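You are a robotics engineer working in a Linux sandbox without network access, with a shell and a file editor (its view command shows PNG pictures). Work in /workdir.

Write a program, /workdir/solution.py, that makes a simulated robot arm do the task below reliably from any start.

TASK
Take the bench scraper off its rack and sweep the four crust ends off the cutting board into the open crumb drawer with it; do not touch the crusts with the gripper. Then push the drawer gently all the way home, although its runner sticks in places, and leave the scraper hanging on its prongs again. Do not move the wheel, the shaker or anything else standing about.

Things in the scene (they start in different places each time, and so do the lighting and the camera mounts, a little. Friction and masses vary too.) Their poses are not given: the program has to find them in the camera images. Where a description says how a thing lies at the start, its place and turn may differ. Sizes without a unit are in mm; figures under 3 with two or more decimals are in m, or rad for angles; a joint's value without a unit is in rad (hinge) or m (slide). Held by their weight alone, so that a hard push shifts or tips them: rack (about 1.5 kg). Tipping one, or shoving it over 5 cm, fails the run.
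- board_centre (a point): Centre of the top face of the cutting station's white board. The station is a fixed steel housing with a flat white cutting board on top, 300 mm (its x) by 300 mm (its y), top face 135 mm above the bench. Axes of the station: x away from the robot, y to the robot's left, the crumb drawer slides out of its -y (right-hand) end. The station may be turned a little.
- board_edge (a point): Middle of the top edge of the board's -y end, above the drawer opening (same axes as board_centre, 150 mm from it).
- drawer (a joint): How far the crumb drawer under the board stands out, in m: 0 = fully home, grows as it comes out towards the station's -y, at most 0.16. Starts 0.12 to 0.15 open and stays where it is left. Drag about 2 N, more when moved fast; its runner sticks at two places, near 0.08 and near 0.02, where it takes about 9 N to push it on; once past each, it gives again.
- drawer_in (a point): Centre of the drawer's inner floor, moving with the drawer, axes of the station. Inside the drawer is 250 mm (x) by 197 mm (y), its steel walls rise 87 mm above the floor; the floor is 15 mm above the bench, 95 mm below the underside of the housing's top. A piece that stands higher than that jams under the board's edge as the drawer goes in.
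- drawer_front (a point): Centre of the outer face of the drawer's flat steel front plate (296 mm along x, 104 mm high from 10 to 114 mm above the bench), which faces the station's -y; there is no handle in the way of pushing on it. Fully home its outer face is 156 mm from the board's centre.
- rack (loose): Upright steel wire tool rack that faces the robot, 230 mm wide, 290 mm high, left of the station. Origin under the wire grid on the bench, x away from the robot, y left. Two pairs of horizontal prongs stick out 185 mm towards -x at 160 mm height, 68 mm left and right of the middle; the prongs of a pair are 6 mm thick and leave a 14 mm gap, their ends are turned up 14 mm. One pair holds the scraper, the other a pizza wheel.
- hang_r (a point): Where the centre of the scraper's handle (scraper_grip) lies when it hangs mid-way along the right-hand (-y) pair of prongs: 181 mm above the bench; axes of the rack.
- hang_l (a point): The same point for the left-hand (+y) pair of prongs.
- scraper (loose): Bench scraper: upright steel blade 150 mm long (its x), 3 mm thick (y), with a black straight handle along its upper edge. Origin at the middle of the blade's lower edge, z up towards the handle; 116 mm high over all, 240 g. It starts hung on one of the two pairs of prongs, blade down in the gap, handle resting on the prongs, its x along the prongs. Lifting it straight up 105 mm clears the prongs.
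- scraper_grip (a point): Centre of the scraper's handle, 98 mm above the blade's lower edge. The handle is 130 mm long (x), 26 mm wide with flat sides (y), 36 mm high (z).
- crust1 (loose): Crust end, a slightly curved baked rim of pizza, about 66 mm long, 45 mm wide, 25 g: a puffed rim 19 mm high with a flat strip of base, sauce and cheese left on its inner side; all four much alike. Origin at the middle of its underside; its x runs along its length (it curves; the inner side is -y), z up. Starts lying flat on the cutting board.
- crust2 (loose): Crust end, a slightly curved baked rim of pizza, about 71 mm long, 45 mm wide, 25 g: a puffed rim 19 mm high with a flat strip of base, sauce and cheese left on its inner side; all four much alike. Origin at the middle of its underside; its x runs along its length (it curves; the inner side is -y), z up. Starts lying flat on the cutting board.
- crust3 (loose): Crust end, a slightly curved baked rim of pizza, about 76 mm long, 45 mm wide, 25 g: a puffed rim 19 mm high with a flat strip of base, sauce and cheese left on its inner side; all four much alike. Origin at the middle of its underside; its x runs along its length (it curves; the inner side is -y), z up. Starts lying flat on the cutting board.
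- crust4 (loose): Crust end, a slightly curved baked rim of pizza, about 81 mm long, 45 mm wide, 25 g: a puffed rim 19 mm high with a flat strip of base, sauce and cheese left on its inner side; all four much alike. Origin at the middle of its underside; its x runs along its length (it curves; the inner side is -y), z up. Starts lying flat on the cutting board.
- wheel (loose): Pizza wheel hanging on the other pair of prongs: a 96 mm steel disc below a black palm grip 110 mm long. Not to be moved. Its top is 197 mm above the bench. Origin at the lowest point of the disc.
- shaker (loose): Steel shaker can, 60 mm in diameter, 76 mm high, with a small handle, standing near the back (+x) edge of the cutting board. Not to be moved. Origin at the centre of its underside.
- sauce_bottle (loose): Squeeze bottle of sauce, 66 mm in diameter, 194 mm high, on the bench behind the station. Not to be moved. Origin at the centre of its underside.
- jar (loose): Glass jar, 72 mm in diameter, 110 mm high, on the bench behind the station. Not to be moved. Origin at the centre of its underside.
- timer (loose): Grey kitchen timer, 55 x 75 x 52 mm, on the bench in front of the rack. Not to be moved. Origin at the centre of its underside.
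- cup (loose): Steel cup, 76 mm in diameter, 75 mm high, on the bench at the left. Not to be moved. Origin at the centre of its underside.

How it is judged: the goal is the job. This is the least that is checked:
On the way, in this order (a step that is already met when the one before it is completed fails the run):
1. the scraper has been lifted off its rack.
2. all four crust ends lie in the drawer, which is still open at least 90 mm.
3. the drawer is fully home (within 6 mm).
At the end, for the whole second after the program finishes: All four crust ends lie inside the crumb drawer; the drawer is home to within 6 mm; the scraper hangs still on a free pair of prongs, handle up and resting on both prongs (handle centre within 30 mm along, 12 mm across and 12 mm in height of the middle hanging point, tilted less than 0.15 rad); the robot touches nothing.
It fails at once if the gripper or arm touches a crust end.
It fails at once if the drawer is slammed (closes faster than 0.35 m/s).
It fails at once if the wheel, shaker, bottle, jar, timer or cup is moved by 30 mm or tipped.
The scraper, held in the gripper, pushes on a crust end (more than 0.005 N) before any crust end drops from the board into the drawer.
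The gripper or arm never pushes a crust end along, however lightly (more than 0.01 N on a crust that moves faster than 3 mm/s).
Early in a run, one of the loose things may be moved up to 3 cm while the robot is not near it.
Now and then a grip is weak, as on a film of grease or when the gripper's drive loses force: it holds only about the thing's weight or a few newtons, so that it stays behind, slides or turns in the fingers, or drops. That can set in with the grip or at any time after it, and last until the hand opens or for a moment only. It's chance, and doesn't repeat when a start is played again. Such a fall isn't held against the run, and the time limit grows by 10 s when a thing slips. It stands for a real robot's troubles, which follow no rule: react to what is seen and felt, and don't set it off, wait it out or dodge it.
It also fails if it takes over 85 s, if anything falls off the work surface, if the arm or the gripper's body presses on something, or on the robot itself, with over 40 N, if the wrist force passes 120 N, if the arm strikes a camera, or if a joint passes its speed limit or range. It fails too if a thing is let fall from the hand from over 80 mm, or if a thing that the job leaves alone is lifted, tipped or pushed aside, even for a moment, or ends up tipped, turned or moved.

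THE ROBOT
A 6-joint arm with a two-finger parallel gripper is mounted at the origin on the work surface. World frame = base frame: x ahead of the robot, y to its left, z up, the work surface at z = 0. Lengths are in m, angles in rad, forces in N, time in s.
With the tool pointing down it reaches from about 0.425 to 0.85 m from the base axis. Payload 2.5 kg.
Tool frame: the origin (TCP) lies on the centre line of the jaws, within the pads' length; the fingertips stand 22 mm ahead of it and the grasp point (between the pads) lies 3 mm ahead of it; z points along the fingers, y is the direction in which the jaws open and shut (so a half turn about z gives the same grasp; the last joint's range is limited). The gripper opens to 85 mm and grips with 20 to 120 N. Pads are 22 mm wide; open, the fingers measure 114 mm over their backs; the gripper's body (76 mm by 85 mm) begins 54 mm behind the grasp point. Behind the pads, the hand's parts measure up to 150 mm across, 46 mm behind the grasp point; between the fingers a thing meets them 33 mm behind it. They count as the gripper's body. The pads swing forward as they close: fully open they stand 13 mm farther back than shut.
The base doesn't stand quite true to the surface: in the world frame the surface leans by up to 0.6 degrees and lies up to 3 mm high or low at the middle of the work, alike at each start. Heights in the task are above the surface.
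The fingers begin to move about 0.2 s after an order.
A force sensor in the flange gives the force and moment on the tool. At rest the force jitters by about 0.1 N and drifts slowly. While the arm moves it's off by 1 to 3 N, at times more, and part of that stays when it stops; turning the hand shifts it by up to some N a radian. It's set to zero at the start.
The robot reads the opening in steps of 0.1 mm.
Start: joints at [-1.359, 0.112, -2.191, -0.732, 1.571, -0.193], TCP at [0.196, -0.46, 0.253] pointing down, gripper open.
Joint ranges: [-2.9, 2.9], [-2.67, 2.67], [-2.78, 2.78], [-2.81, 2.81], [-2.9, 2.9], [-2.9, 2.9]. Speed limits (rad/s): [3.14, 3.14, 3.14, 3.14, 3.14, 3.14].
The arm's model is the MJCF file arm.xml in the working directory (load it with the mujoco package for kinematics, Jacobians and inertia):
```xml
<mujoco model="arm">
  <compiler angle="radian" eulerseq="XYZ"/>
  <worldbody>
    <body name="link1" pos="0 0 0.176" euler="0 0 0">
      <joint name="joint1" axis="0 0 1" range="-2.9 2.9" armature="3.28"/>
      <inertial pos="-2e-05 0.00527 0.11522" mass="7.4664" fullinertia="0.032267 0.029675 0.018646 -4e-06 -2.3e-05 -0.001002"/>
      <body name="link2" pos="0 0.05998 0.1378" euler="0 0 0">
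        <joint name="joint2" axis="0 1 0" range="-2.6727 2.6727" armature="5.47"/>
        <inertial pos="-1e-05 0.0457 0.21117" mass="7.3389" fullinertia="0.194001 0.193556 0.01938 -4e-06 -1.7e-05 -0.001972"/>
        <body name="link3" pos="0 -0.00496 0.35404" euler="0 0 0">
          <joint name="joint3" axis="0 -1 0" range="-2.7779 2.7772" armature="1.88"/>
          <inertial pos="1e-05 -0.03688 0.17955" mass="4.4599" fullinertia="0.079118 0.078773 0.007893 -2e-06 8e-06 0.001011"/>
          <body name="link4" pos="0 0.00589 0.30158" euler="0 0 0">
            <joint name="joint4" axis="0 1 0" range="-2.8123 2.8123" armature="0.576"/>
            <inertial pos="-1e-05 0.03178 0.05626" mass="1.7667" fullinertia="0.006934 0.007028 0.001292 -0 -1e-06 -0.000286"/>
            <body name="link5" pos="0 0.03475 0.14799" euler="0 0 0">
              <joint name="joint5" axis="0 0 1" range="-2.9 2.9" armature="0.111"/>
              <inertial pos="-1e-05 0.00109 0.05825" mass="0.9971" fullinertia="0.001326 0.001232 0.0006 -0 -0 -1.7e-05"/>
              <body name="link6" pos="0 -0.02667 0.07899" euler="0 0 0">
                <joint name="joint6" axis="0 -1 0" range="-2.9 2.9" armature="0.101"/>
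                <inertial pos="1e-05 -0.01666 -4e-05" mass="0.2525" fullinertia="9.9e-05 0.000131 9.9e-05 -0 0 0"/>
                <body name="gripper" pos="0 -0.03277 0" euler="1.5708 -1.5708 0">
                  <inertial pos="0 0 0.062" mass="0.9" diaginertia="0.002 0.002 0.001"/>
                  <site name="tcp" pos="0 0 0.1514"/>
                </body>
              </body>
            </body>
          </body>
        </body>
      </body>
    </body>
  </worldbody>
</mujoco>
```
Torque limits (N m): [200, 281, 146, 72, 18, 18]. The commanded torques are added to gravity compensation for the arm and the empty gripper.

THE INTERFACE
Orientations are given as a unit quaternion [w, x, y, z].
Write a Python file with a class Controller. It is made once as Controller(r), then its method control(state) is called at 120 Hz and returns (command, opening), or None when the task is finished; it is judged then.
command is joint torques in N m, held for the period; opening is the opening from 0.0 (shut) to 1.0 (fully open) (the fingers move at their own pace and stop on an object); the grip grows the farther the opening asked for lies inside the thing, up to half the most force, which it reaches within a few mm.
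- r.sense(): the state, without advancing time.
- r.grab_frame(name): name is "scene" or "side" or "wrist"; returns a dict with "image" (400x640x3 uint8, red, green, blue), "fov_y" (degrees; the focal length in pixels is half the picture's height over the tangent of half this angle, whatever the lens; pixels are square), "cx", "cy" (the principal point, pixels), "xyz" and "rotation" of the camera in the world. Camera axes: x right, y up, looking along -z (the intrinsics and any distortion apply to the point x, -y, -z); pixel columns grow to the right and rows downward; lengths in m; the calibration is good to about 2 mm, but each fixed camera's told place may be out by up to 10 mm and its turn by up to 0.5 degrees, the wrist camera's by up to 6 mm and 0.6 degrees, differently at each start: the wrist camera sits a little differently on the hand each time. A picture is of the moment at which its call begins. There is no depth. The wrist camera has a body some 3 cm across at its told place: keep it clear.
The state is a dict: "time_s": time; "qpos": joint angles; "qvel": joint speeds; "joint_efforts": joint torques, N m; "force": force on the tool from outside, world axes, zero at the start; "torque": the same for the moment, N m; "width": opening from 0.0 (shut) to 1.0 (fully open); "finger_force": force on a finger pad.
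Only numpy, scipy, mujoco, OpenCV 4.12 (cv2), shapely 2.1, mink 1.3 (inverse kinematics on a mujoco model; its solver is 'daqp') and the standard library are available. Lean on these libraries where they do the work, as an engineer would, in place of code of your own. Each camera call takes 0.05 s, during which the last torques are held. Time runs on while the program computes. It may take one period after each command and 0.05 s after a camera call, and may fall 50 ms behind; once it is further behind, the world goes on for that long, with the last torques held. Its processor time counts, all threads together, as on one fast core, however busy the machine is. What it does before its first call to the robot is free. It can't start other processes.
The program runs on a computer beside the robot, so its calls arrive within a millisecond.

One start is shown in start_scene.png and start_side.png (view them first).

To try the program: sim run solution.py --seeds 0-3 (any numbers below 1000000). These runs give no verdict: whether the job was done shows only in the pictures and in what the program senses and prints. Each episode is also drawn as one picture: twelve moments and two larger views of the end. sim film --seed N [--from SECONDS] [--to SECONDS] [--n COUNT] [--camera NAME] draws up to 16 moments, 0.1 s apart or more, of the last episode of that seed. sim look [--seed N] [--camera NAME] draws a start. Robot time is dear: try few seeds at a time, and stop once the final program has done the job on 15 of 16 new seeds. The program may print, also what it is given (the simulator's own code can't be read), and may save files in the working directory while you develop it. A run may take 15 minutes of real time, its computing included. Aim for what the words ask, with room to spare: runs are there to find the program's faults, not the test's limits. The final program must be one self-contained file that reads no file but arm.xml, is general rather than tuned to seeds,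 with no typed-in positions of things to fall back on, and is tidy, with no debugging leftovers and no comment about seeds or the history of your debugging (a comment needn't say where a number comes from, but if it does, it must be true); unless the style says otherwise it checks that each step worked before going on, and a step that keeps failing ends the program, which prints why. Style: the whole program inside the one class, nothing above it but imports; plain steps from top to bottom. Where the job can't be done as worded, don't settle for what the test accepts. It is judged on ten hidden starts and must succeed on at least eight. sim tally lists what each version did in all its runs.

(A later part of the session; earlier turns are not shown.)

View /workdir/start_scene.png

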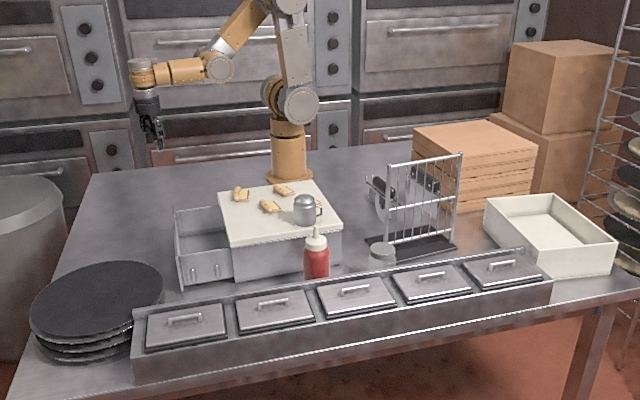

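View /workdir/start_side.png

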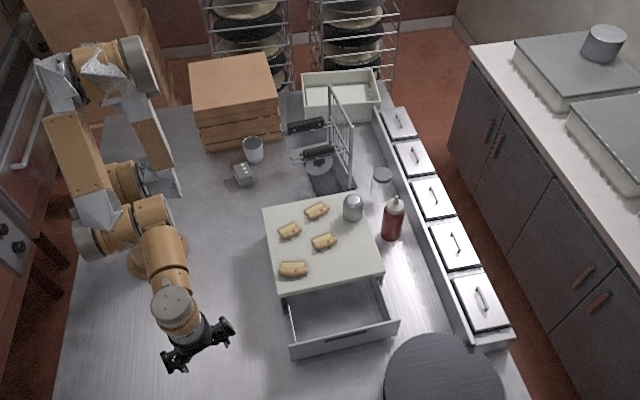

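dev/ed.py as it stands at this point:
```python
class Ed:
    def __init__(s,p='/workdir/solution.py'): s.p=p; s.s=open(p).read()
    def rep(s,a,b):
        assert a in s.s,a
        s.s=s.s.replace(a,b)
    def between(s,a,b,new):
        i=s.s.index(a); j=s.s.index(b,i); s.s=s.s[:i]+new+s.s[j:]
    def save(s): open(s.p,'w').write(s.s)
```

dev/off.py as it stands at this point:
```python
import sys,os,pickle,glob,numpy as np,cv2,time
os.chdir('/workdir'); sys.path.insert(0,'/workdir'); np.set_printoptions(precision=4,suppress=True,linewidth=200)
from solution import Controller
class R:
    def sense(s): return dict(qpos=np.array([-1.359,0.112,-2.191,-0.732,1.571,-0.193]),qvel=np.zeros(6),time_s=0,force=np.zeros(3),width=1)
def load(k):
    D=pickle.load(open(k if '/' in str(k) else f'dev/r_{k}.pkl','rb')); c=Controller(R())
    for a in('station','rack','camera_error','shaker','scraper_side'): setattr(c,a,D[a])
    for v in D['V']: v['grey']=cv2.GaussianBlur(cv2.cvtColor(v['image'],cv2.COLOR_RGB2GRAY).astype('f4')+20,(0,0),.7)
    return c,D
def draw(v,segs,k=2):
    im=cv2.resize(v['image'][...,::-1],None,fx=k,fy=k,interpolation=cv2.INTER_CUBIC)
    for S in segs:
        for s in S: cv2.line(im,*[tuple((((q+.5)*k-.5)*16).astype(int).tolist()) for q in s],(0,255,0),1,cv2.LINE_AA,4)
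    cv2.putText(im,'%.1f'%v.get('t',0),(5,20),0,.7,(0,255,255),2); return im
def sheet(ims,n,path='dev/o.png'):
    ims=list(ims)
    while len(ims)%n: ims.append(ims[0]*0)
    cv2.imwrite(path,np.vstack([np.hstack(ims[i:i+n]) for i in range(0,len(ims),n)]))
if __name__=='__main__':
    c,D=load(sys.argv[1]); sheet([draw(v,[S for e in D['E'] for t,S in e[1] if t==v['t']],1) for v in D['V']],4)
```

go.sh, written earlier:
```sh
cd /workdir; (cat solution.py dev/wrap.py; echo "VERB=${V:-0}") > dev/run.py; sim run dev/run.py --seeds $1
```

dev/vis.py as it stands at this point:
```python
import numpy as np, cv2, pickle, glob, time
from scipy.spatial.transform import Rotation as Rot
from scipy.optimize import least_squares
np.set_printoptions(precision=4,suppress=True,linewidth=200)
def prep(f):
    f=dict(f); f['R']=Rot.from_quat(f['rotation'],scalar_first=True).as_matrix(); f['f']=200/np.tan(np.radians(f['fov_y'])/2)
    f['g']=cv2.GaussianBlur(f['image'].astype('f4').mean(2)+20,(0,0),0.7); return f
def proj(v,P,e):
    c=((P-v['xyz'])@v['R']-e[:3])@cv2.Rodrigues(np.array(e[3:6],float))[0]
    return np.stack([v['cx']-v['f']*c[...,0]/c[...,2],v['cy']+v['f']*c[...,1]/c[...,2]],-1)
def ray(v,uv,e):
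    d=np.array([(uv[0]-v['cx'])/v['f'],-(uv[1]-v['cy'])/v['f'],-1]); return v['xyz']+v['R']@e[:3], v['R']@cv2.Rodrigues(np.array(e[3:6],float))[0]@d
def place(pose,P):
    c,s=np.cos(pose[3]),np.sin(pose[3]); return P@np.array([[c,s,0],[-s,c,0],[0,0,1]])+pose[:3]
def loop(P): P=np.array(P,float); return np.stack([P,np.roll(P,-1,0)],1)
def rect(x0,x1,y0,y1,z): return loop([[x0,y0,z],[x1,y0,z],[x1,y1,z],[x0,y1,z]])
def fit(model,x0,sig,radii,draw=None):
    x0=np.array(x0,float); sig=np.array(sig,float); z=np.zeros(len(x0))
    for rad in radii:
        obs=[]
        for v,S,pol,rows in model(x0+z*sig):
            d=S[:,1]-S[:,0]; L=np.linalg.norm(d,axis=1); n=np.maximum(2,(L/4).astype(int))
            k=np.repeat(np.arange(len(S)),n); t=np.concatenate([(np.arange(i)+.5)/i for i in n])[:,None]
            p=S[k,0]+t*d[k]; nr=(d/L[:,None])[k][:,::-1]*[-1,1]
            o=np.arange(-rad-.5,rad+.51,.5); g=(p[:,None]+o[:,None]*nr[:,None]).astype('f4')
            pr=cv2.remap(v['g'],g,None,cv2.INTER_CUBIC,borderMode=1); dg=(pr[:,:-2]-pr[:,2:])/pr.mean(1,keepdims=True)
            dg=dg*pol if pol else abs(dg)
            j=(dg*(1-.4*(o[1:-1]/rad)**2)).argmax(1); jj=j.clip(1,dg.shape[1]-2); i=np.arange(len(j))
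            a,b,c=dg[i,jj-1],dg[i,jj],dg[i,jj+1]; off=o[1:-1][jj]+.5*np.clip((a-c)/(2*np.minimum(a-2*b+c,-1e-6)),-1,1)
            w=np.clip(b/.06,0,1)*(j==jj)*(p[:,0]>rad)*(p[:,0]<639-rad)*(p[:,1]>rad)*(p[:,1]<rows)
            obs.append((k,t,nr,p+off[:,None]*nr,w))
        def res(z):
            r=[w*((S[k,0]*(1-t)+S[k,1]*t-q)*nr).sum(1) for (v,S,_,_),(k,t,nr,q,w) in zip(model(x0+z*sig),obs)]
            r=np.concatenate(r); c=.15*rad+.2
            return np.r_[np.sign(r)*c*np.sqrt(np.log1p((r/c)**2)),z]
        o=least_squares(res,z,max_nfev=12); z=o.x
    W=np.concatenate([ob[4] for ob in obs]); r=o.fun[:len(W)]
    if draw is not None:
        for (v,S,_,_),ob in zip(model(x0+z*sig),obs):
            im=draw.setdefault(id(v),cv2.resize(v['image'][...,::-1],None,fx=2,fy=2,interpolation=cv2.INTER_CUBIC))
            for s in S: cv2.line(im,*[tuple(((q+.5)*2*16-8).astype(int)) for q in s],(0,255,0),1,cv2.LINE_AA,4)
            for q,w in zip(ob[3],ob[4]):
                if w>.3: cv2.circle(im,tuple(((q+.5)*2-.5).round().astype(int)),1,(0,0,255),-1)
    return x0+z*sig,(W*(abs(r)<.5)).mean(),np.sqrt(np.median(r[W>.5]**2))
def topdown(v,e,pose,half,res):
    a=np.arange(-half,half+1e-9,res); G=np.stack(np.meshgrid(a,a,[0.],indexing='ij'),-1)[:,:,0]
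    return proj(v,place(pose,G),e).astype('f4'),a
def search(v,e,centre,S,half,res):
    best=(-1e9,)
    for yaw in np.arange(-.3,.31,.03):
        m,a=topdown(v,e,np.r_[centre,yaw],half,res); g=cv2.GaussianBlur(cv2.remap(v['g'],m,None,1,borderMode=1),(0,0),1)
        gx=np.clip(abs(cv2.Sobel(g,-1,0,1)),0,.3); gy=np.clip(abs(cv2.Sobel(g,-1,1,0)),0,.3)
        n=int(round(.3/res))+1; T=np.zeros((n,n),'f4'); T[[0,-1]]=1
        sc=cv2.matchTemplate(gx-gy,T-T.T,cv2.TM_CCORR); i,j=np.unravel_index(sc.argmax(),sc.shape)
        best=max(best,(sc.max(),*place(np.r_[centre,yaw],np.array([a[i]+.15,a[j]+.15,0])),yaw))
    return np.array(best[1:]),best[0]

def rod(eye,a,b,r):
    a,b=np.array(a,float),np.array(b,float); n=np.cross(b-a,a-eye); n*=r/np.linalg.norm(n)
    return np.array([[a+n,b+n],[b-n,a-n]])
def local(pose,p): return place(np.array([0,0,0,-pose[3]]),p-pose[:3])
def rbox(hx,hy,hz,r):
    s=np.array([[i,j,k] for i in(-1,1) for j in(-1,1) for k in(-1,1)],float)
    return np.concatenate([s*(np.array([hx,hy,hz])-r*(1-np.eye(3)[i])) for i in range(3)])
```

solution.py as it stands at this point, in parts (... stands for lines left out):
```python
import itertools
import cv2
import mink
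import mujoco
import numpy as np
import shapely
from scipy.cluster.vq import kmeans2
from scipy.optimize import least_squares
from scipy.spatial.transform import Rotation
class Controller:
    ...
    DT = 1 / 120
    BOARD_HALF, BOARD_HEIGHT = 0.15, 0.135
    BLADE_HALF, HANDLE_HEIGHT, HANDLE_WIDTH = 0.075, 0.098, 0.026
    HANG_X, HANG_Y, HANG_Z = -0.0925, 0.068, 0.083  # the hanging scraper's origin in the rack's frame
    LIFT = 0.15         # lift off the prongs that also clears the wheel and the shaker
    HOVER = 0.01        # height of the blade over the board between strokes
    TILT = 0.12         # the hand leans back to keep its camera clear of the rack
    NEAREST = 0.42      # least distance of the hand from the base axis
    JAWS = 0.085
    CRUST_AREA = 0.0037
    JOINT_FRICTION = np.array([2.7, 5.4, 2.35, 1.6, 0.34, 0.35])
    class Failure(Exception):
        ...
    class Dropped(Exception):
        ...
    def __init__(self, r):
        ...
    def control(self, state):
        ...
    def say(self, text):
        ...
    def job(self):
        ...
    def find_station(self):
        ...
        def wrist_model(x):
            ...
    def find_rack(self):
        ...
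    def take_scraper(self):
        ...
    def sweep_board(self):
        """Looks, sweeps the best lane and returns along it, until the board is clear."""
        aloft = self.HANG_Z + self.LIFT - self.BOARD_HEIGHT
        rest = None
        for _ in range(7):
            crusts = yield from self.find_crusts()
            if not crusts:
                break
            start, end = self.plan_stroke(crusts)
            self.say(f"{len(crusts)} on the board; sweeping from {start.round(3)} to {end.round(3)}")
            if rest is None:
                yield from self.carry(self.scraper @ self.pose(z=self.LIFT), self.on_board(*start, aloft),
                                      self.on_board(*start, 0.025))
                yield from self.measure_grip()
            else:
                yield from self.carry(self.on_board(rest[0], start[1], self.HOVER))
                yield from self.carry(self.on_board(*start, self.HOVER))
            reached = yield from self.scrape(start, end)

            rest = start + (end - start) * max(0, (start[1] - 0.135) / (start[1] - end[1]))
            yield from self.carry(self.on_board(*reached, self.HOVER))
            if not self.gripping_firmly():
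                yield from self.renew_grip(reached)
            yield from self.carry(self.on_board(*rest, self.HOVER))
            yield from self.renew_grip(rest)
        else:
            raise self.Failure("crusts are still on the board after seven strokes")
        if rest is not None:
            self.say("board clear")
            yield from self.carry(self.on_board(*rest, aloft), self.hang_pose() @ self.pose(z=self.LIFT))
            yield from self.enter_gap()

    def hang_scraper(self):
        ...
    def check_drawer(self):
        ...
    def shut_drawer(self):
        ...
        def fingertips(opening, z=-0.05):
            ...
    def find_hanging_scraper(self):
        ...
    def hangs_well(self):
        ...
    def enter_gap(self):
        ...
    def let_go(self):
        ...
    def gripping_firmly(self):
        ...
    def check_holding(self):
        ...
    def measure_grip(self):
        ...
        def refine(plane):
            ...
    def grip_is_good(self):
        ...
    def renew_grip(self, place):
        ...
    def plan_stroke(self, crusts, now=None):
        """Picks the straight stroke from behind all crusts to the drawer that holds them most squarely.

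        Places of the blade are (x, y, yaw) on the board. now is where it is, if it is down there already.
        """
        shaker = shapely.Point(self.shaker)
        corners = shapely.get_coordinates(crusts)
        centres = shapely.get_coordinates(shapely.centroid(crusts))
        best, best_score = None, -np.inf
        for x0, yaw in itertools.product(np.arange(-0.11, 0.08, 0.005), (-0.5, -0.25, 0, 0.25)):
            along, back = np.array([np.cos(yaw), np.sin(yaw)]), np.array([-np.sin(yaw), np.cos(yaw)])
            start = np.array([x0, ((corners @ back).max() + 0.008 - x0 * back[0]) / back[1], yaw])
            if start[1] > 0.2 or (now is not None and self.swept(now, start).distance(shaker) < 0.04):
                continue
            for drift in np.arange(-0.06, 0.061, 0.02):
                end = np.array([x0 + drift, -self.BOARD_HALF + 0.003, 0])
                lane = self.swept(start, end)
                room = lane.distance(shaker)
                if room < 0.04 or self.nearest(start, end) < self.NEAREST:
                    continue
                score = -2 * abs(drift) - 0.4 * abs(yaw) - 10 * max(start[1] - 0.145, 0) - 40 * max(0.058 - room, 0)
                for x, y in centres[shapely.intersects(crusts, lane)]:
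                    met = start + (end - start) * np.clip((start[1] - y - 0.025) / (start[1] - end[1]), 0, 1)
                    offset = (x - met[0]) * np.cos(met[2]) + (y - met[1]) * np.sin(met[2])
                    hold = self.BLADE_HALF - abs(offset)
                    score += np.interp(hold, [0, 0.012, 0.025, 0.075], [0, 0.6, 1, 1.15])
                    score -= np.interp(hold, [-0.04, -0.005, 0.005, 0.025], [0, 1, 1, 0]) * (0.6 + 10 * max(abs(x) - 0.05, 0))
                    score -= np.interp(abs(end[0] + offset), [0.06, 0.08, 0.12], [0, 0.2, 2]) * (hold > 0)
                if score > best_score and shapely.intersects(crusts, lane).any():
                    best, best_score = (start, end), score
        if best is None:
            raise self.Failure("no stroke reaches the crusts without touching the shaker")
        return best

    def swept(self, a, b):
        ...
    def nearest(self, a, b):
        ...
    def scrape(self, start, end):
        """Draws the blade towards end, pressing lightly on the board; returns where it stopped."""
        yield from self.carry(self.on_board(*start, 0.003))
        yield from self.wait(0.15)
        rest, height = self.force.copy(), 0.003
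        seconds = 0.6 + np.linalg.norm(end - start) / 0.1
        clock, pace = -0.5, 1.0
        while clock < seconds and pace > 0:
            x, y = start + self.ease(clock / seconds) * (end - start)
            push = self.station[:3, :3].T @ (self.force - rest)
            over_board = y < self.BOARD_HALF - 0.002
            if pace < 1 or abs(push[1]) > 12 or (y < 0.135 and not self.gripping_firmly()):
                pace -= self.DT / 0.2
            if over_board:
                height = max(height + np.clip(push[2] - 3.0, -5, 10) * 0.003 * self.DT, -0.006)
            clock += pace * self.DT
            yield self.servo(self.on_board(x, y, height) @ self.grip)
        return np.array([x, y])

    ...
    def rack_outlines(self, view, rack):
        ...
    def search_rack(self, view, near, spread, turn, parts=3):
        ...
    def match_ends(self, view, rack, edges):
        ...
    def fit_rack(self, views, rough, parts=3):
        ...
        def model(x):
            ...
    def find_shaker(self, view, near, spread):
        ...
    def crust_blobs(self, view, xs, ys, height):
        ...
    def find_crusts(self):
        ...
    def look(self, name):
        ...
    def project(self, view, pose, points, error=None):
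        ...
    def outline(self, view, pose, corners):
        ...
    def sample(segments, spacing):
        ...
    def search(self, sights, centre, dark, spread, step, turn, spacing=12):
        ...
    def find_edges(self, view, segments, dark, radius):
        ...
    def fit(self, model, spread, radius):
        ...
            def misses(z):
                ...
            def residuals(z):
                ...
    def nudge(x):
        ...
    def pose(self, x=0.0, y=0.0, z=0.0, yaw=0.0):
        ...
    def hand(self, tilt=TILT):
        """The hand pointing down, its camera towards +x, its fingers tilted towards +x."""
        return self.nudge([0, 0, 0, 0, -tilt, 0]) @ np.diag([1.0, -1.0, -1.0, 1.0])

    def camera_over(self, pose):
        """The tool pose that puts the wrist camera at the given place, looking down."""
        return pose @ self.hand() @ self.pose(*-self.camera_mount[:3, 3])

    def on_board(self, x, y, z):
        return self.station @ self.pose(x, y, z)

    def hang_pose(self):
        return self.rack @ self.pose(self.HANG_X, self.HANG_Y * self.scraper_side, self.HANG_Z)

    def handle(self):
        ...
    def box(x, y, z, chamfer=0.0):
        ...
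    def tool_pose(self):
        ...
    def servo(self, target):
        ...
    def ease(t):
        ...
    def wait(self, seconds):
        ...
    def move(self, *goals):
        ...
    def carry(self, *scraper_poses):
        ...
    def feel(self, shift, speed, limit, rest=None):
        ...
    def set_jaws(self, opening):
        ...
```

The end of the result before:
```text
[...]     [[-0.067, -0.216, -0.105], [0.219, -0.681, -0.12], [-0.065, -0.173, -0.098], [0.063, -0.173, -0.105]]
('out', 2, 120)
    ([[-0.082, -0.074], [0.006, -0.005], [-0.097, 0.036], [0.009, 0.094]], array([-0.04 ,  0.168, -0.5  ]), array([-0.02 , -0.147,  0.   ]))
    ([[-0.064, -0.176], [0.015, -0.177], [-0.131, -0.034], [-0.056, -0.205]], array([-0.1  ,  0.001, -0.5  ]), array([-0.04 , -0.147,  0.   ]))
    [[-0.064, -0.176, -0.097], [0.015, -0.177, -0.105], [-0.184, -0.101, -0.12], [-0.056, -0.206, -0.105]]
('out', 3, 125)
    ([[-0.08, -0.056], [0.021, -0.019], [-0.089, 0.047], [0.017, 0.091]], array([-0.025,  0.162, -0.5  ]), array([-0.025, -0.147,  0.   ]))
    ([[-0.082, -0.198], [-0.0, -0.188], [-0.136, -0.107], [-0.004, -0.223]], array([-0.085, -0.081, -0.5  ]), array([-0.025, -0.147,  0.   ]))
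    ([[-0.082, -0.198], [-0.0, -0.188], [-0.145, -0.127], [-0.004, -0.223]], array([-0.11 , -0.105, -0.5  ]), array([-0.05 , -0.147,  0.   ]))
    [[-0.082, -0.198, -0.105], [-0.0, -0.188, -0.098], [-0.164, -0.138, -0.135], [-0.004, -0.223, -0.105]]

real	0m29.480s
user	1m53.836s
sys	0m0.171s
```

```bash
cd /workdir; cp solution.py dev/s_keep.py; sed -i 's/0.4 \* abs(yaw)/2 * abs(yaw)/' solution.py; python dev/plansim.py 600 14
```

```text
[(('many', 7), 1), (('ok', 1), 522), (('ok', 2), 66), (('ok', 3), 6), (('ok', 4), 2), (('out', 2), 2), (('shaker', 2), 1)] cpu 0.09084510399999957
('out', 2, 80)
    ([[-0.087, -0.073], [0.018, -0.01], [-0.112, 0.045], [0.004, 0.101]], array([-0.035,  0.141,  0.   ]), array([-0.035, -0.147,  0.   ]))
    ([[-0.085, -0.179], [0.005, -0.175], [-0.138, -0.022], [0.002, -0.205]], array([-0.1  ,  0.021,  0.   ]), array([-0.04 , -0.147,  0.   ]))
    [[-0.085, -0.179, -0.105], [0.005, -0.175, -0.097], [-0.275, -0.199, -0.12], [0.002, -0.205, -0.105]]
('out', 2, 279)
    ([[-0.109, -0.065], [-0.005, -0.019], [-0.091, 0.046], [0.01, 0.109]], array([-0.045,  0.152,  0.   ]), array([ 0.015, -0.147,  0.   ]))
    ([[-0.134, -0.137], [-0.015, -0.219], [-0.069, -0.205], [0.067, -0.204]], array([-0.09 , -0.101, -0.25 ]), array([-0.03 , -0.147,  0.   ]))
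    [[-0.174, -0.195, -0.12], [-0.015, -0.219, -0.105], [-0.069, -0.205, -0.105], [0.067, -0.204, -0.105]]
('many', 7, 323)
    ([[-0.08, -0.073], [0.043, -0.012], [-0.084, 0.041], [-0.002, 0.097]], array([-0.05 ,  0.141,  0.   ]), array([-0.03 , -0.147,  0.   ]))
    ([[-0.073, -0.24], [0.069, -0.061], [-0.083, -0.186], [-0.007, -0.212]], array([-0.05 , -0.018,  0.   ]), array([-0.01 , -0.147,  0.   ]))
    ([[-0.073, -0.24], [0.072, -0.063], [-0.083, -0.186], [-0.007, -0.212]], array([-0.05 , -0.019,  0.   ]), array([-0.01 , -0.147,  0.   ]))
    ([[-0.073, -0.24], [0.072, -0.063], [-0.083, -0.186], [-0.007, -0.212]], array([-0.05 , -0.021,  0.   ]), array([-0.01 , -0.147,  0.   ]))
('shaker', 2, 335)
    ([[-0.086, -0.078], [0.008, -0.023], [-0.085, 0.045], [0.031, 0.108]], array([-0.075,  0.156,  0.   ]), array([-0.015, -0.147,  0.   ]))
    ([[-0.08, -0.206], [0.041, -0.21], [-0.044, -0.188], [0.046, 0.092]], array([0.   , 0.137, 0.   ]), array([-0.06 , -0.147,  0.   ]))
    [0.1122 0.0895]
```

```bash
cd /workdir; python - <<'E'
import sys,re; sys.path.insert(0,'dev')
from ed import Ed
e=Ed(); rep=e.rep; between=e.between
rep('''    def on_board(self, x, y, z):
        return self.station @ self.pose(x, y, z)''','''    def on_board(self, place, height):
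        """The scraper's pose with its blade at a place (x, y, yaw) and a height over the board."""
        return self.station @ self.pose(place[0], place[1], height, place[2])''')
e.s=re.sub(r"on_board\(\*(\w+),",r"on_board(\1,",e.s)
rep("self.plan_stroke(crusts)","self.plan_stroke(crusts, rest)")
rep('''                yield from self.carry(self.on_board(rest[0], start[1], self.HOVER))
''','')
rep("np.linalg.norm(end - start) / 0.1","np.linalg.norm((end - start)[:2]) / 0.1")
rep("x, y = start + self.ease","place = start + self.ease")
rep("over_board = y < self","over_board = place[1] < self")
rep("(y < 0.135 and","(place[1] < 0.135 and")
rep("self.on_board(x, y, height)","self.on_board(place, height)")
rep("return np.array([x, y])","return place")
rep('''if start[1] > 0.2 or (now is not None and self.swept(now, start).distance(shaker) < 0.04):
                continue''','''if start[1] > 0.2 or (now is not None and self.swept(now, start).distance(shaker) < 0.04):
                continue''')
rep("along, back = np.array([np.cos(yaw), np.sin(yaw)]), np.array([-np.sin(yaw), np.cos(yaw)])","back = np.array([-np.sin(yaw), np.cos(yaw)])")
rep("(-0.5, -0.25, 0, 0.25)","(-0.3, 0, 0.3)")
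rep("* (hold > 0)\n","* (hold > 0)\n                    score -= 60 * yaw * (x - np.clip(x, -0.09, 0.03))\n")
e.save()
E
python dev/plansim.py 600 5; cat >> dev/wrap.py <<'E'
    def scrape(s,a,b):
        n=len(s.L); p=yield from super().scrape(a,b); L=np.array(s.L[n:]); z=(np.linalg.inv(s.station)@np.c_[L[:,24:27],np.ones(len(L))].T)[2]*1e3-107
        print('      contact height',[round(float(z[int(len(z)*f)]),1) for f in (.3,.45,.6,.75,.99)]); return p
E
cat >> dev/wrap.py <<'E'
    def find_station(s):
        yield from super().find_station(); print('      lean',(s.station[2,:2]*1e3).round(1))
E
bash dev/go.sh 4-9 | grep -v drawn
```

```text
[(('many', 7), 2), (('ok', 1), 522), (('ok', 2), 69), (('ok', 3), 5), (('ok', 4), 1), (('shaker', 2), 1)] cpu 0.0759756799999991
('many', 7, 129)
    ([[-0.078, -0.068], [0.006, -0.007], [-0.086, 0.04], [0.024, 0.087]], array([-0.065,  0.125,  0.   ]), array([-0.005, -0.147,  0.   ]))
    ([[-0.074, -0.21], [0.027, -0.193], [-0.061, -0.172], [0.06, 0.033]], array([-0.06,  0.08,  0.  ]), array([ 0.   , -0.147,  0.   ]))
    ([[-0.074, -0.21], [0.027, -0.193], [-0.061, -0.172], [0.06, 0.033]], array([-0.06 ,  0.081,  0.   ]), array([ 0.   , -0.147,  0.   ]))
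    ([[-0.074, -0.21], [0.027, -0.193], [-0.061, -0.172], [0.06, 0.033]], array([-0.055,  0.078,  0.   ]), array([ 0.005, -0.147,  0.   ]))
('many', 7, 323)
    ([[-0.08, -0.073], [0.043, -0.012], [-0.084, 0.041], [-0.002, 0.097]], array([-0.05 ,  0.141,  0.   ]), array([-0.03 , -0.147,  0.   ]))
    ([[-0.073, -0.24], [0.069, -0.061], [-0.083, -0.186], [-0.007, -0.212]], array([-0.055,  0.025, -0.3  ]), array([-0.015, -0.147,  0.   ]))
    ([[-0.073, -0.24], [0.07, -0.062], [-0.083, -0.186], [-0.007, -0.212]], array([-0.065,  0.027, -0.3  ]), array([-0.005, -0.147,  0.   ]))
    ([[-0.073, -0.24], [0.071, -0.063], [-0.083, -0.186], [-0.007, -0.212]], array([-0.065,  0.026, -0.3  ]), array([-0.005, -0.147,  0.   ]))
('shaker', 2, 335)
    ([[-0.086, -0.078], [0.008, -0.023], [-0.085, 0.045], [0.031, 0.108]], array([-0.075,  0.156,  0.   ]), array([-0.015, -0.147,  0.   ]))
    ([[-0.08, -0.206], [0.041, -0.21], [-0.044, -0.188], [0.046, 0.092]], array([0.   , 0.137, 0.   ]), array([-0.06 , -0.147,  0.   ]))
    [0.1122 0.0895]
seed 4: ran (44.4 s, 0.26 s of it while the program computed)
  peaks (forces smoothed over 0.04 s; joint_speed as a share of its limit): {'wrist_N': 21.96, 'joint_speed': 0.51}
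  printed:
      3.9 s  station at [ 0.55  -0.114  0.129], shaker on it at [0.116 0.034]
          lean [5.8 3.5]
      6.9 s  rack at [ 0.67   0.249 -0.004], scraper on the right
     11.1 s  scraper in hand
          blobs [(3.4, [-76, -79]), (4.0, [21, -12]), (3.3, [-86, 44]), (3.9, [3, 100])]
     11.2 s  4 on the board; sweeping from [-0.04   0.138  0.   ] to [-0.02  -0.147  0.   ]
          contact height [-0.4, -0.5, -0.9, -1.3, -1.4]
          blobs []
     21.2 s  board clear
     30.2 s  the scraper hangs [ 0.  -0.2] mm from the middle of its prongs
          blobs []
          blobs [(5.3, [-56, -230]), (5.9, [29, -231])]
     41.9 s  drawer home, its stop felt -2.2 mm from where it was expected
     43.1 s  done
    saved 49897
seed 5: ran (44.96 s, 0.16 s of it while the program computed)
  peaks (forces smoothed over 0.04 s; joint_speed as a share of its limit): {'wrist_N': 20.95, 'joint_speed': 0.51}
  printed:
      3.9 s  station at [ 0.522 -0.08   0.129], shaker on it at [0.112 0.076]
          lean [8.5 4. ]
      6.9 s  rack at [ 0.636  0.26  -0.004], scraper on the left
     11.0 s  scraper in hand
          blobs [(4.1, [-86, -69]), (3.4, [5, -8]), (3.5, [-78, 37]), (3.9, [-2, 104])]
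     11.1 s  4 on the board; sweeping from [-0.05   0.144  0.   ] to [-0.03  -0.147  0.   ]
          contact height [-0.5, -0.6, -0.9, -1.3, -1.5]
          blobs []
     21.3 s  board clear
     30.6 s  the scraper hangs [0.1 0.5] mm from the middle of its prongs
          blobs []
          blobs [(10.4, [-17, -225])]
     42.4 s  drawer home, its stop felt -2.4 mm from where it was expected
     43.7 s  done
    saved 4095
seed 6: ran (53.47 s, 0.62 s of it while the program computed)
  peaks (forces smoothed over 0.04 s; joint_speed as a share of its limit): {'wrist_N': 21.69, 'joint_speed': 0.52}
  printed:
      3.9 s  station at [ 0.541 -0.099  0.129], shaker on it at [0.112 0.098]
          lean [ 4.  -0.2]
      6.9 s  rack at [ 0.682  0.295 -0.006], scraper on the left
          t=11.0 grip: handle dx -3.2 dz -12.5 pitch 2.3 deg ff 14
     11.0 s  the scraper slipped; gripping it again
     19.1 s  scraper in hand
          blobs [(4.1, [-93, -63]), (3.3, [1, -24]), (3.6, [-85, 34]), (4.0, [10, 101])]
     19.3 s  4 on the board; sweeping from [-0.045  0.142  0.   ] to [-0.045 -0.147  0.   ]
          contact height [-2.1, -2.6, -3.2, -4.0, -4.5]
          blobs []
     29.6 s  board clear
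     39.1 s  the scraper hangs [-0.8 -0. ] mm from the middle of its prongs
          blobs []
          blobs [(11.2, [-24, -219])]
     50.9 s  drawer home, its stop felt -2.2 mm from where it was expected
     52.2 s  done
    saved 84554
seed 7: ran (51.58 s, 0.21 s of it while the program computed)
  peaks (forces smoothed over 0.04 s; joint_speed as a share of its limit): {'wrist_N': 21.13, 'joint_speed': 0.51}
  printed:
      3.9 s  station at [ 0.547 -0.09   0.129], shaker on it at [0.108 0.022]
          lean [7.  4.1]
      6.9 s  rack at [ 0.669  0.27  -0.003], scraper on the right
          t=11.0 grip: handle dx -1.4 dz -5.2 pitch 0.3 deg ff 64
     11.0 s  the scraper slipped; gripping it again
     18.4 s  scraper in hand
          blobs [(4.1, [-79, -70]), (3.3, [2, -14]), (3.7, [-86, 42]), (3.9, [10, 99])]
     18.5 s  4 on the board; sweeping from [-0.04   0.136  0.   ] to [-0.02  -0.147  0.   ]
          contact height [-0.1, -0.2, -0.5, -0.8, -0.8]
          blobs []
     28.5 s  board clear
     37.5 s  the scraper hangs [ 0.1 -0.2] mm from the middle of its prongs
          blobs []
          blobs [(10.8, [-24, -207])]
     49.0 s  drawer home, its stop felt -1.8 mm from where it was expected
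     50.3 s  done
    saved 4850
seed 8: ran (44.9 s, 0.16 s of it while the program computed)
  peaks (forces smoothed over 0.04 s; joint_speed as a share of its limit): {'wrist_N': 21.66, 'joint_speed': 0.52}
  printed:
      3.8 s  station at [ 0.543 -0.105  0.129], shaker on it at [0.108 0.02 ]
          lean [6.1 5.1]
      6.9 s  rack at [ 0.688  0.222 -0.004], scraper on the left
     11.0 s  scraper in hand
          blobs [(4.0, [-83, -69]), (3.7, [2, -19]), (3.5, [-93, 41]), (3.3, [9, 102])]
     11.1 s  4 on the board; sweeping from [-0.05   0.142  0.   ] to [-0.03  -0.147  0.   ]
          contact height [-0.3, -0.3, -0.4, -0.6, -0.7]
          blobs []
     21.3 s  board clear
     30.6 s  the scraper hangs [-0.5  0.4] mm from the middle of its prongs
          blobs []
          blobs [(5.1, [-80, -216]), (5.0, [46, -230])]
     42.4 s  drawer home, its stop felt -3.0 mm from where it was expected
     43.6 s  done
    saved 32731
seed 9: ran (45.05 s, 0.28 s of it while the program computed)
  peaks (forces smoothed over 0.04 s; joint_speed as a share of its limit): {'wrist_N': 22.34, 'joint_speed': 0.52}
  printed:
      3.9 s  station at [ 0.542 -0.088  0.129], shaker on it at [ 0.11 -0.02]
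          lean [8.1 1.6]
      6.9 s  rack at [ 0.666  0.325 -0.004], scraper on the left
     11.0 s  scraper in hand
          blobs [(3.4, [-80, -77]), (3.5, [18, -5]), (2.8, [-74, 48]), (4.0, [1, 96])]
     11.2 s  4 on the board; sweeping from [-0.03   0.132  0.   ] to [-0.03  -0.147  0.   ]
          contact height [-1.3, -1.5, -1.9, -2.4, -2.7]
          blobs []
     21.3 s  board clear
     30.7 s  the scraper hangs [0.7 0.7] mm from the middle of its prongs
          blobs []
          blobs [(10.3, [-15, -229])]
     42.5 s  drawer home, its stop felt -2.0 mm from where it was expected
     43.8 s  done
    saved 22836
6 run
```

```bash
cd /workdir; cat > dev/ev.py <<'E'
from off import *
for p in sorted(glob.glob('dev/r_*.pkl'),key=os.path.getmtime):
    D=pickle.load(open(p,'rb')); L=D['L']; t=L[:,0]; w=L[:,19]*85; ff=L[:,20]; on=(L[:,27]==0)&(w<27.5)&(L[:,22]>-.35)
    st=np.where(np.diff(on.astype(int))>0)[0]; out=[]
    for i in st:
        j=i+1
        while j<len(L) and on[j]: j+=1
        if w[i+1:j].max()<23 or np.median(w[i+1:min(j,i+30)])<20: continue
        k=np.arange(i+6,j); weak=k[ff[k]<45]
        out.append('grip %.1f-%.1f'%(t[i],t[j-1])+(' WEAK +%.2f for %.2f min %.0f z %.0f wmin %.0f'%(t[weak[0]]-t[i],len(weak)/120,ff[weak].min(),L[weak[0],23]*1e3,w[k].min()) if len(weak) else ''))
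    print(p,out,'q3min %.2f'%L[:,3].min())
E
python dev/ev.py; ls -t pics | head -6
```

```bash
cd /workdir; cat > dev/ends.py <<'E'
import sys,cv2,numpy as np,glob,os
fs=sorted(glob.glob('/workdir/pics/film_*.png'),key=os.path.getmtime)[-int(sys.argv[1]):]; ims=[]
for f in fs:
    im=cv2.imread(f); im=cv2.resize(im[675:1075,760:1060],None,fx=1.5,fy=1.5); cv2.putText(im,f.split('_')[-1],(5,590),0,.8,(0,255,255),2); ims.append(im)
n=4
while len(ims)%n: ims.append(ims[0]*0)
cv2.imwrite('/workdir/dev/o.png',np.vstack([np.hstack(ims[i:i+n]) for i in range(0,len(ims),n)]))
E
python dev/ends.py 6
```

View /workdir/dev/o.png

```text
dev/r_29672.pkl [] q3min -2.30
dev/r_98821.pkl [] q3min -2.27
dev/r_472.pkl ['grip 10.7-23.4', 'grip 24.4-32.4'] q3min -2.36
dev/r_96323.pkl ['grip 10.4-22.0 WEAK +2.34 for 0.15 min 16 z 336 wmin 25', 'grip 23.1-24.1'] q3min -2.53
dev/r_94880.pkl ['grip 10.4-28.0'] q3min -2.42
dev/r_68723.pkl ['grip 10.4-28.0'] q3min -2.45
dev/r_49897.pkl ['grip 10.2-27.2'] q3min -2.27
dev/r_4095.pkl ['grip 10.1-27.6', 'grip 34.3-34.4 WEAK +0.05 for 0.04 min 0 z 316 wmin 15'] q3min -2.41
dev/r_4850.pkl ['grip 10.1-12.4 WEAK +0.62 for 0.07 min 21 z 199 wmin 25', 'grip 17.4-34.5', 'grip 40.9-41.0'] q3min -2.30
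dev/r_84554.pkl ['grip 10.1-13.2 WEAK +0.27 for 2.62 min 10 z 184 wmin 25', 'grip 18.1-36.1'] q3min -2.35
dev/r_22836.pkl ['grip 10.1-27.7'] q3min -2.33
dev/r_32731.pkl ['grip 10.0-27.6'] q3min -2.38
film_31_9.png
film_31_8.png
film_31_7.png
film_31_6.png
film_31_5.png
film_31_4.png
```

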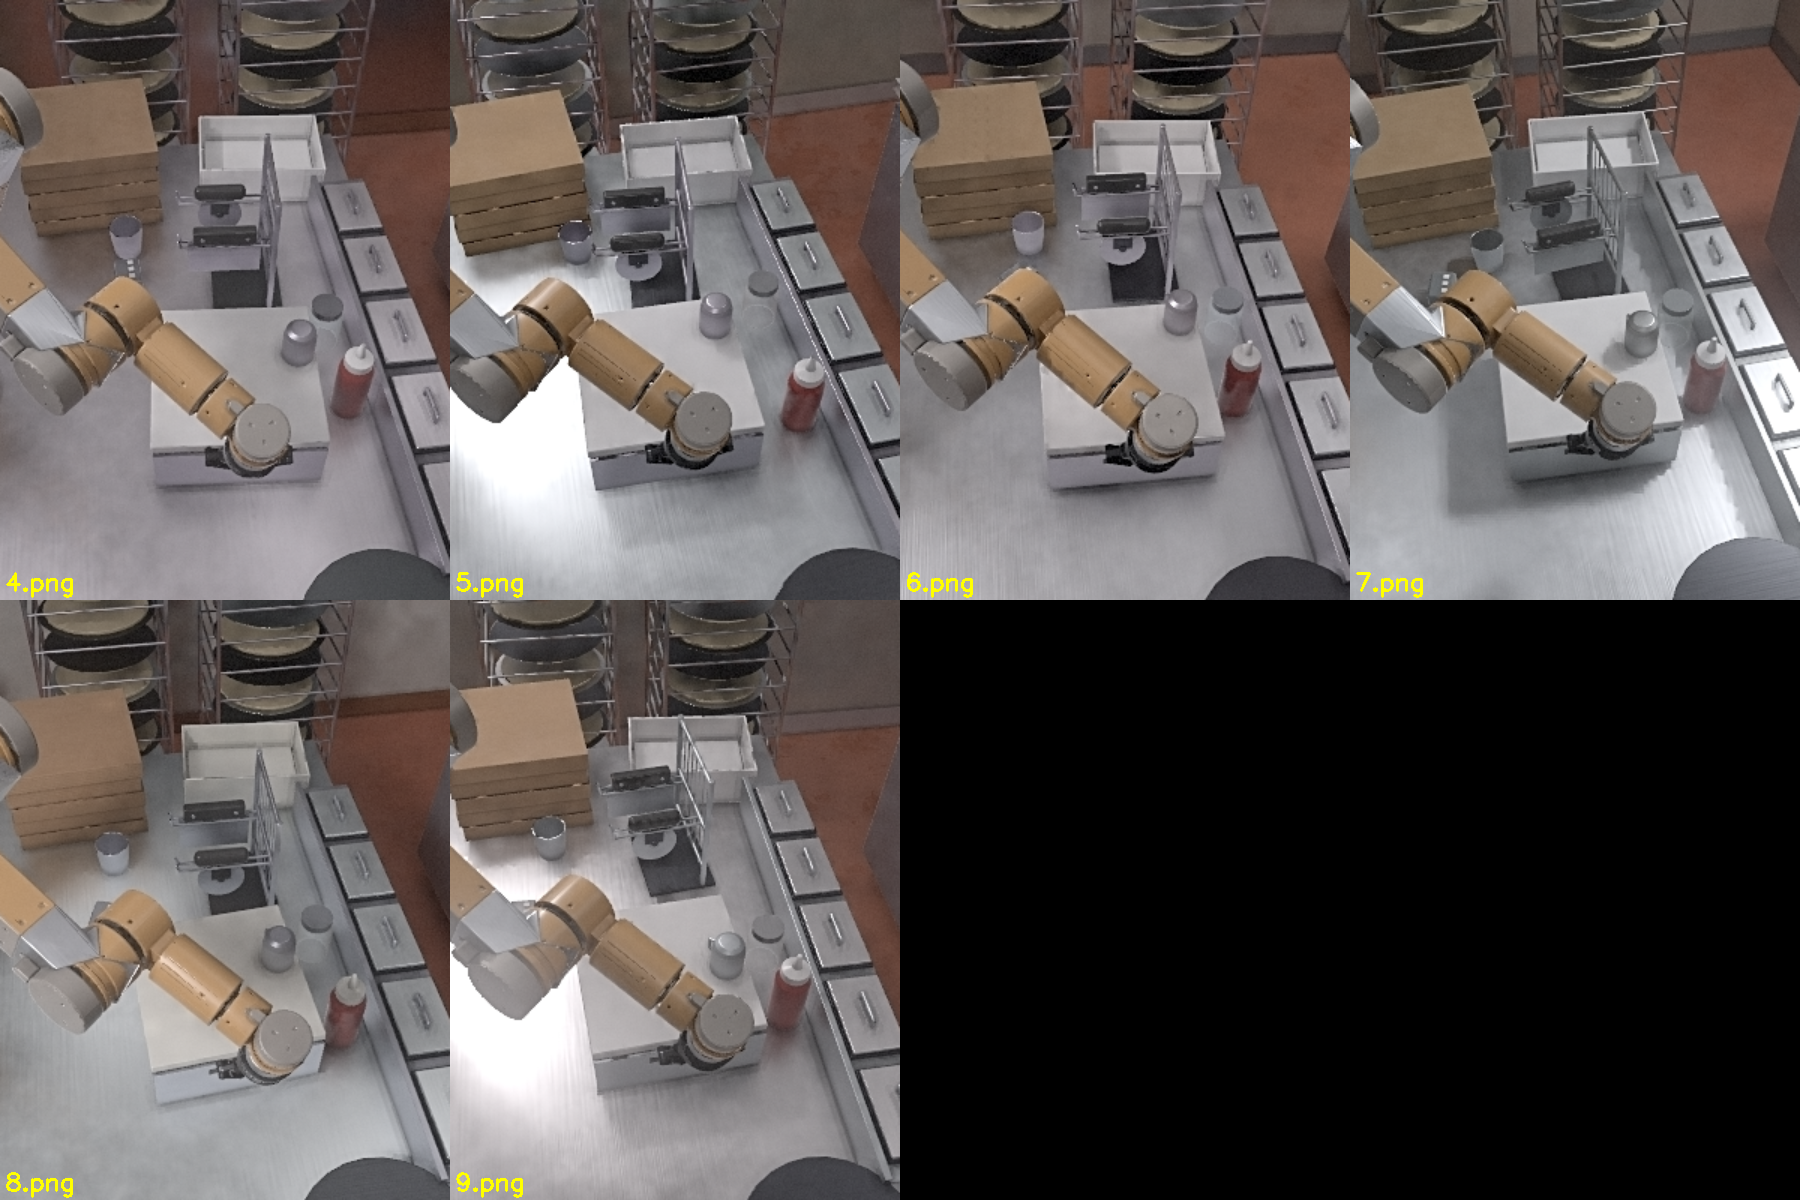

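```bash
cd /workdir; cat > dev/t14.py <<'E'
from off import *
ims=[]
for p in sorted(glob.glob('dev/r_*.pkl'),key=os.path.getmtime)[-int(sys.argv[1]):]:
    c,D=load(p); S=[v for v in D['V'] if v['name']=='side']
    if len(S)<2: continue
    a,b=[cv2.GaussianBlur(v['image'],(0,0),.7)[60:380,220:470].mean(2) for v in S[:2]]
    im=cv2.resize(np.dstack([a,a,b]).astype('u1'),None,fx=1.5,fy=1.5); cv2.putText(im,p[6:-4],(5,470),0,.7,(0,255,255),2); ims.append(im)
sheet(ims,5)
E
python dev/t14.py 10; cat > dev/t15.py <<'E'
from off import *
for k in (49897,4095,84554,4850,32731,22836):
    c,D=load(k); V=D['V'][2:4]; edges=c.outline(V[1],c.station,c.box(.15,.15,0)); rough=c.pose(*c.station[:2,3],.135,np.arctan2(c.station[1,0],c.station[0,0]))
    pads=np.array([[[x,y,z],[-0.011,y,0.009]] for y in (-0.0432,0.0432) for x,z in ((0.006,0.009),(-0.011,-0.011))]); o=[]
    for kk in (1,2,4):
        def model(x):
            st=rough@c.nudge(x[6:]); return [(v,c.project(v,st,edges,x[:6]),0) for v in V]+[(dict(v,rows=400),c.project(v,v['tool'],pads,x[:6]),0) for v in V]
        x,q=c.fit(model,np.array([.004]*3+[.006]*3+[.02,.02,.005,.006*kk,.006*kk,.05])*kk**0,14); st=rough@c.nudge(x[6:]); o.append(((st[2,[0,1,3]]*1e3).round(1),(x[3:6]*1e3).round(1)))
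    print(k,o)
E
python dev/t15.py
```

View /workdir/dev/o.png

```text
49897 [(array([  5.8,   3.4, 129.1]), array([ 5.6, -0.5, -5. ])), (array([ 10.1,   7. , 129.3]), array([ 5.9, -0.3, -4.7])), (array([ 11.9,   9.3, 129.4]), array([ 6.1, -0.1, -4.4]))]
4095 [(array([  8.4,   4. , 128.6]), array([2.7, 0.5, 2.4])), (array([ 12. ,   5.2, 128.6]), array([2.8, 0.6, 2.5])), (array([ 13.3,   5.6, 128.6]), array([2.8, 0.6, 2.7]))]
84554 [(array([  4. ,  -0.3, 128.7]), array([ 6.2, -2.3, -2.9])), (array([  6.3,   1.5, 128.9]), array([ 6.3, -2.2, -2.9])), (array([  7.4,   2.7, 129.1]), array([ 6.4, -2.1, -3. ]))]
4850 [(array([  7. ,   4.1, 129.3]), array([ 7.5,  3.2, -3.6])), (array([ 10.2,   6.7, 129.4]), array([ 7.6,  3.5, -3.3])), (array([ 11.4,   7.5, 129.4]), array([ 7.7,  3.6, -2.9]))]
32731 [(array([  6.2,   5. , 128.8]), array([4.7, 4.5, 1.8])), (array([  9.3,   7.8, 128.9]), array([4.8, 4.9, 2.2])), (array([ 10.7,   9.2, 128.9]), array([4.9, 5. , 2.4]))]
22836 [(array([  8.1,   1.6, 129.5]), array([-3.3,  2.1, -0.8])), (array([ 11.1,   2.3, 129.4]), array([-3.3,  2.2, -0.5])), (array([ 12. ,   2.5, 129.4]), array([-3.3,  2.2, -0.5]))]
```

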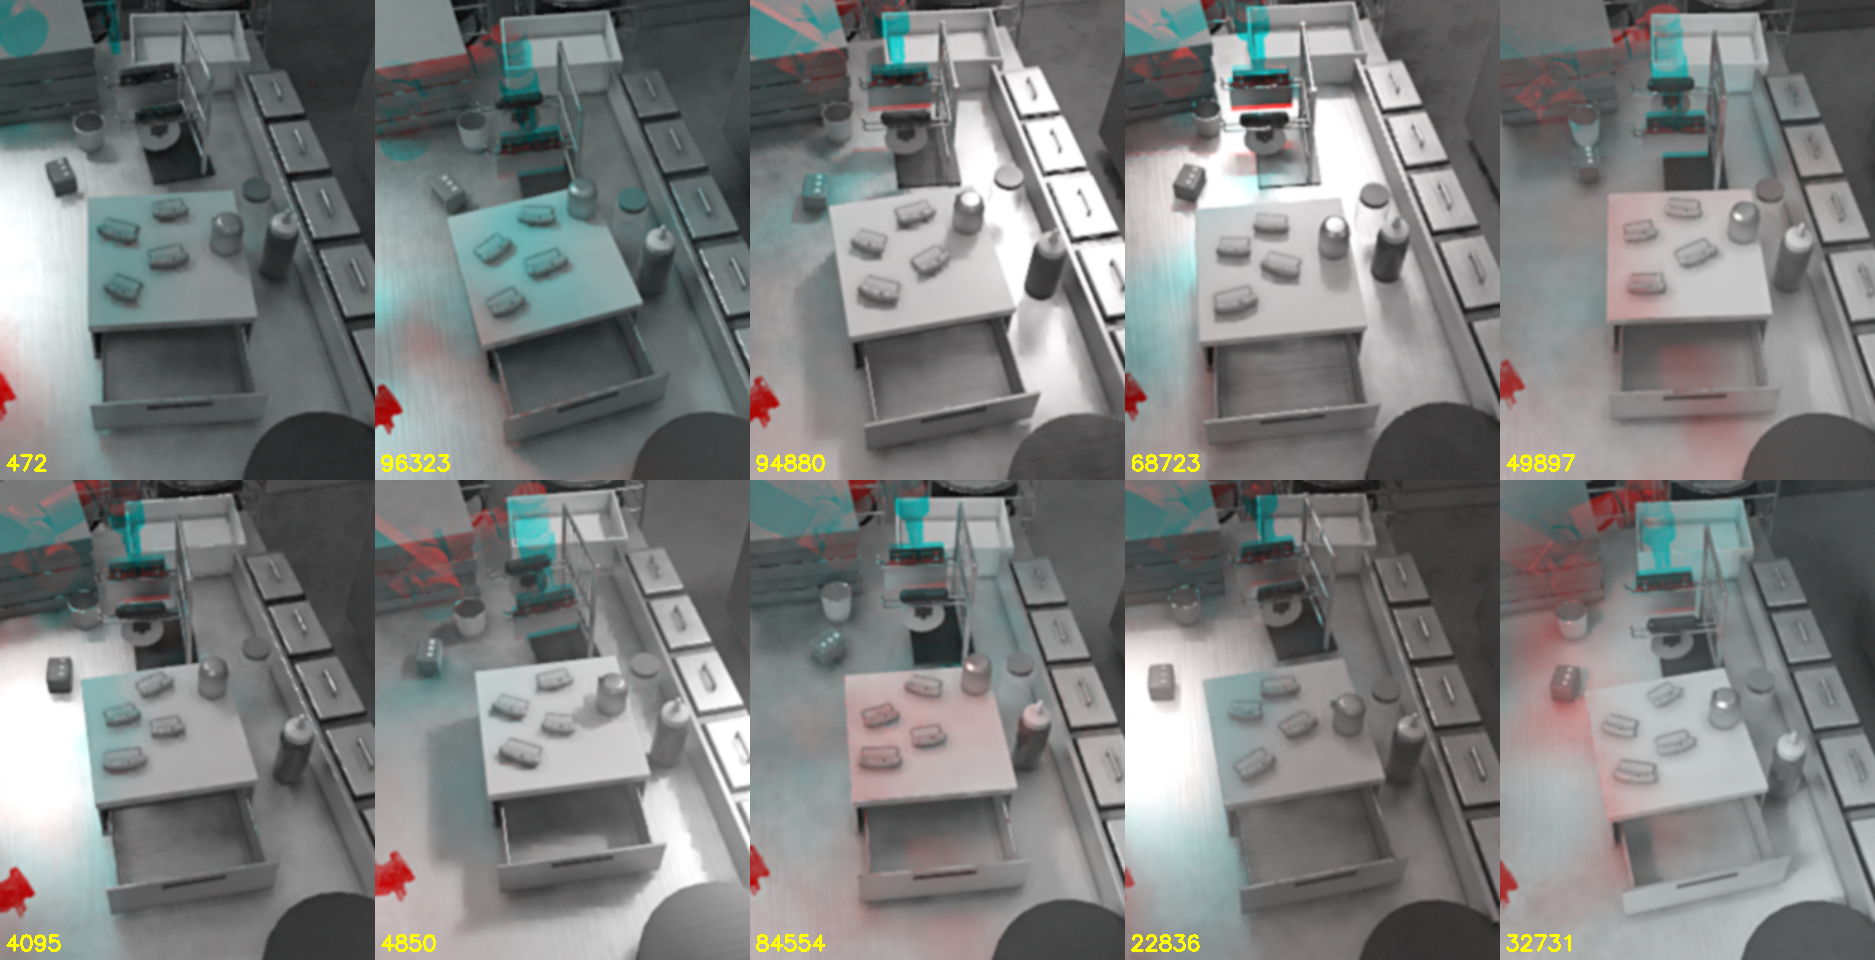

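```bash
cd /workdir; cat > dev/t16.py <<'E'
from off import *
can = np.array([[r * np.cos(a), r * np.sin(a), z] for a in np.arange(12) * np.pi / 6 for r, z in ((0.03, 0), (0.03, 0.062), (0.021, 0.076))])
for p in sorted(glob.glob('dev/r_*.pkl'),key=os.path.getmtime):
    c,D=load(p); o=[]
    for v in [v for v in D['V'] if v['name']=='side']:
        near=c.station@c.pose(*c.shaker); E=c.outline(v,near,can)
        f,sc=c.search([(v,E)],near,0,(.034,.034),.002,0,spacing=3); _,s0=c.search([(v,E)],near,0,(.006,.006),.002,0,spacing=3)
        o.append(((np.linalg.solve(near,f)[:2,3]*1e3).round().astype(int).tolist(),round(float(sc),2),round(float(s0),2)))
    print(p,o[:4])
E
python dev/t16.py
```

```text
dev/r_29672.pkl [([-2, -2], 0.79, 0.79), ([-2, -2], 0.78, 0.78)]
dev/r_98821.pkl [([-2, -2], 0.88, 0.88), ([-2, -2], 0.88, 0.88)]
dev/r_472.pkl [([2, 0], 0.84, 0.84), ([2, 0], 0.81, 0.81), ([2, 0], 0.83, 0.83), ([2, 0], 0.83, 0.83)]
dev/r_96323.pkl [([-2, -2], 0.77, 0.77), ([-2, -2], 0.8, 0.8), ([-2, -2], 0.82, 0.82)]
dev/r_94880.pkl [([4, -4], 0.88, 0.88), ([4, -4], 0.88, 0.88), ([4, -4], 0.88, 0.88), ([4, -4], 0.87, 0.87)]
dev/r_68723.pkl [([4, 2], 0.9, 0.9), ([4, 2], 0.9, 0.9), ([4, 2], 0.9, 0.9), ([4, 2], 0.9, 0.9)]
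dev/r_49897.pkl [([0, 0], 0.85, 0.85), ([0, 0], 0.86, 0.86), ([0, 0], 0.83, 0.83), ([0, 0], 0.85, 0.85)]
dev/r_4095.pkl [([0, 0], 0.84, 0.84), ([0, -4], 0.84, 0.84), ([0, 0], 0.85, 0.85), ([0, -2], 0.83, 0.83)]
dev/r_4850.pkl [([0, -4], 0.85, 0.85), ([0, -4], 0.85, 0.85), ([0, -4], 0.83, 0.83), ([0, -4], 0.84, 0.84)]
dev/r_84554.pkl [([2, -4], 0.81, 0.81), ([0, -4], 0.73, 0.73), ([0, -4], 0.73, 0.73), ([0, -4], 0.71, 0.71)]
dev/r_22836.pkl [([0, -2], 0.77, 0.77), ([0, -2], 0.75, 0.75), ([0, -2], 0.78, 0.78), ([0, -2], 0.74, 0.74)]
dev/r_32731.pkl [([4, -2], 0.69, 0.69), ([4, -2], 0.69, 0.69), ([4, -2], 0.68, 0.68), ([4, -2], 0.68, 0.68)]
```

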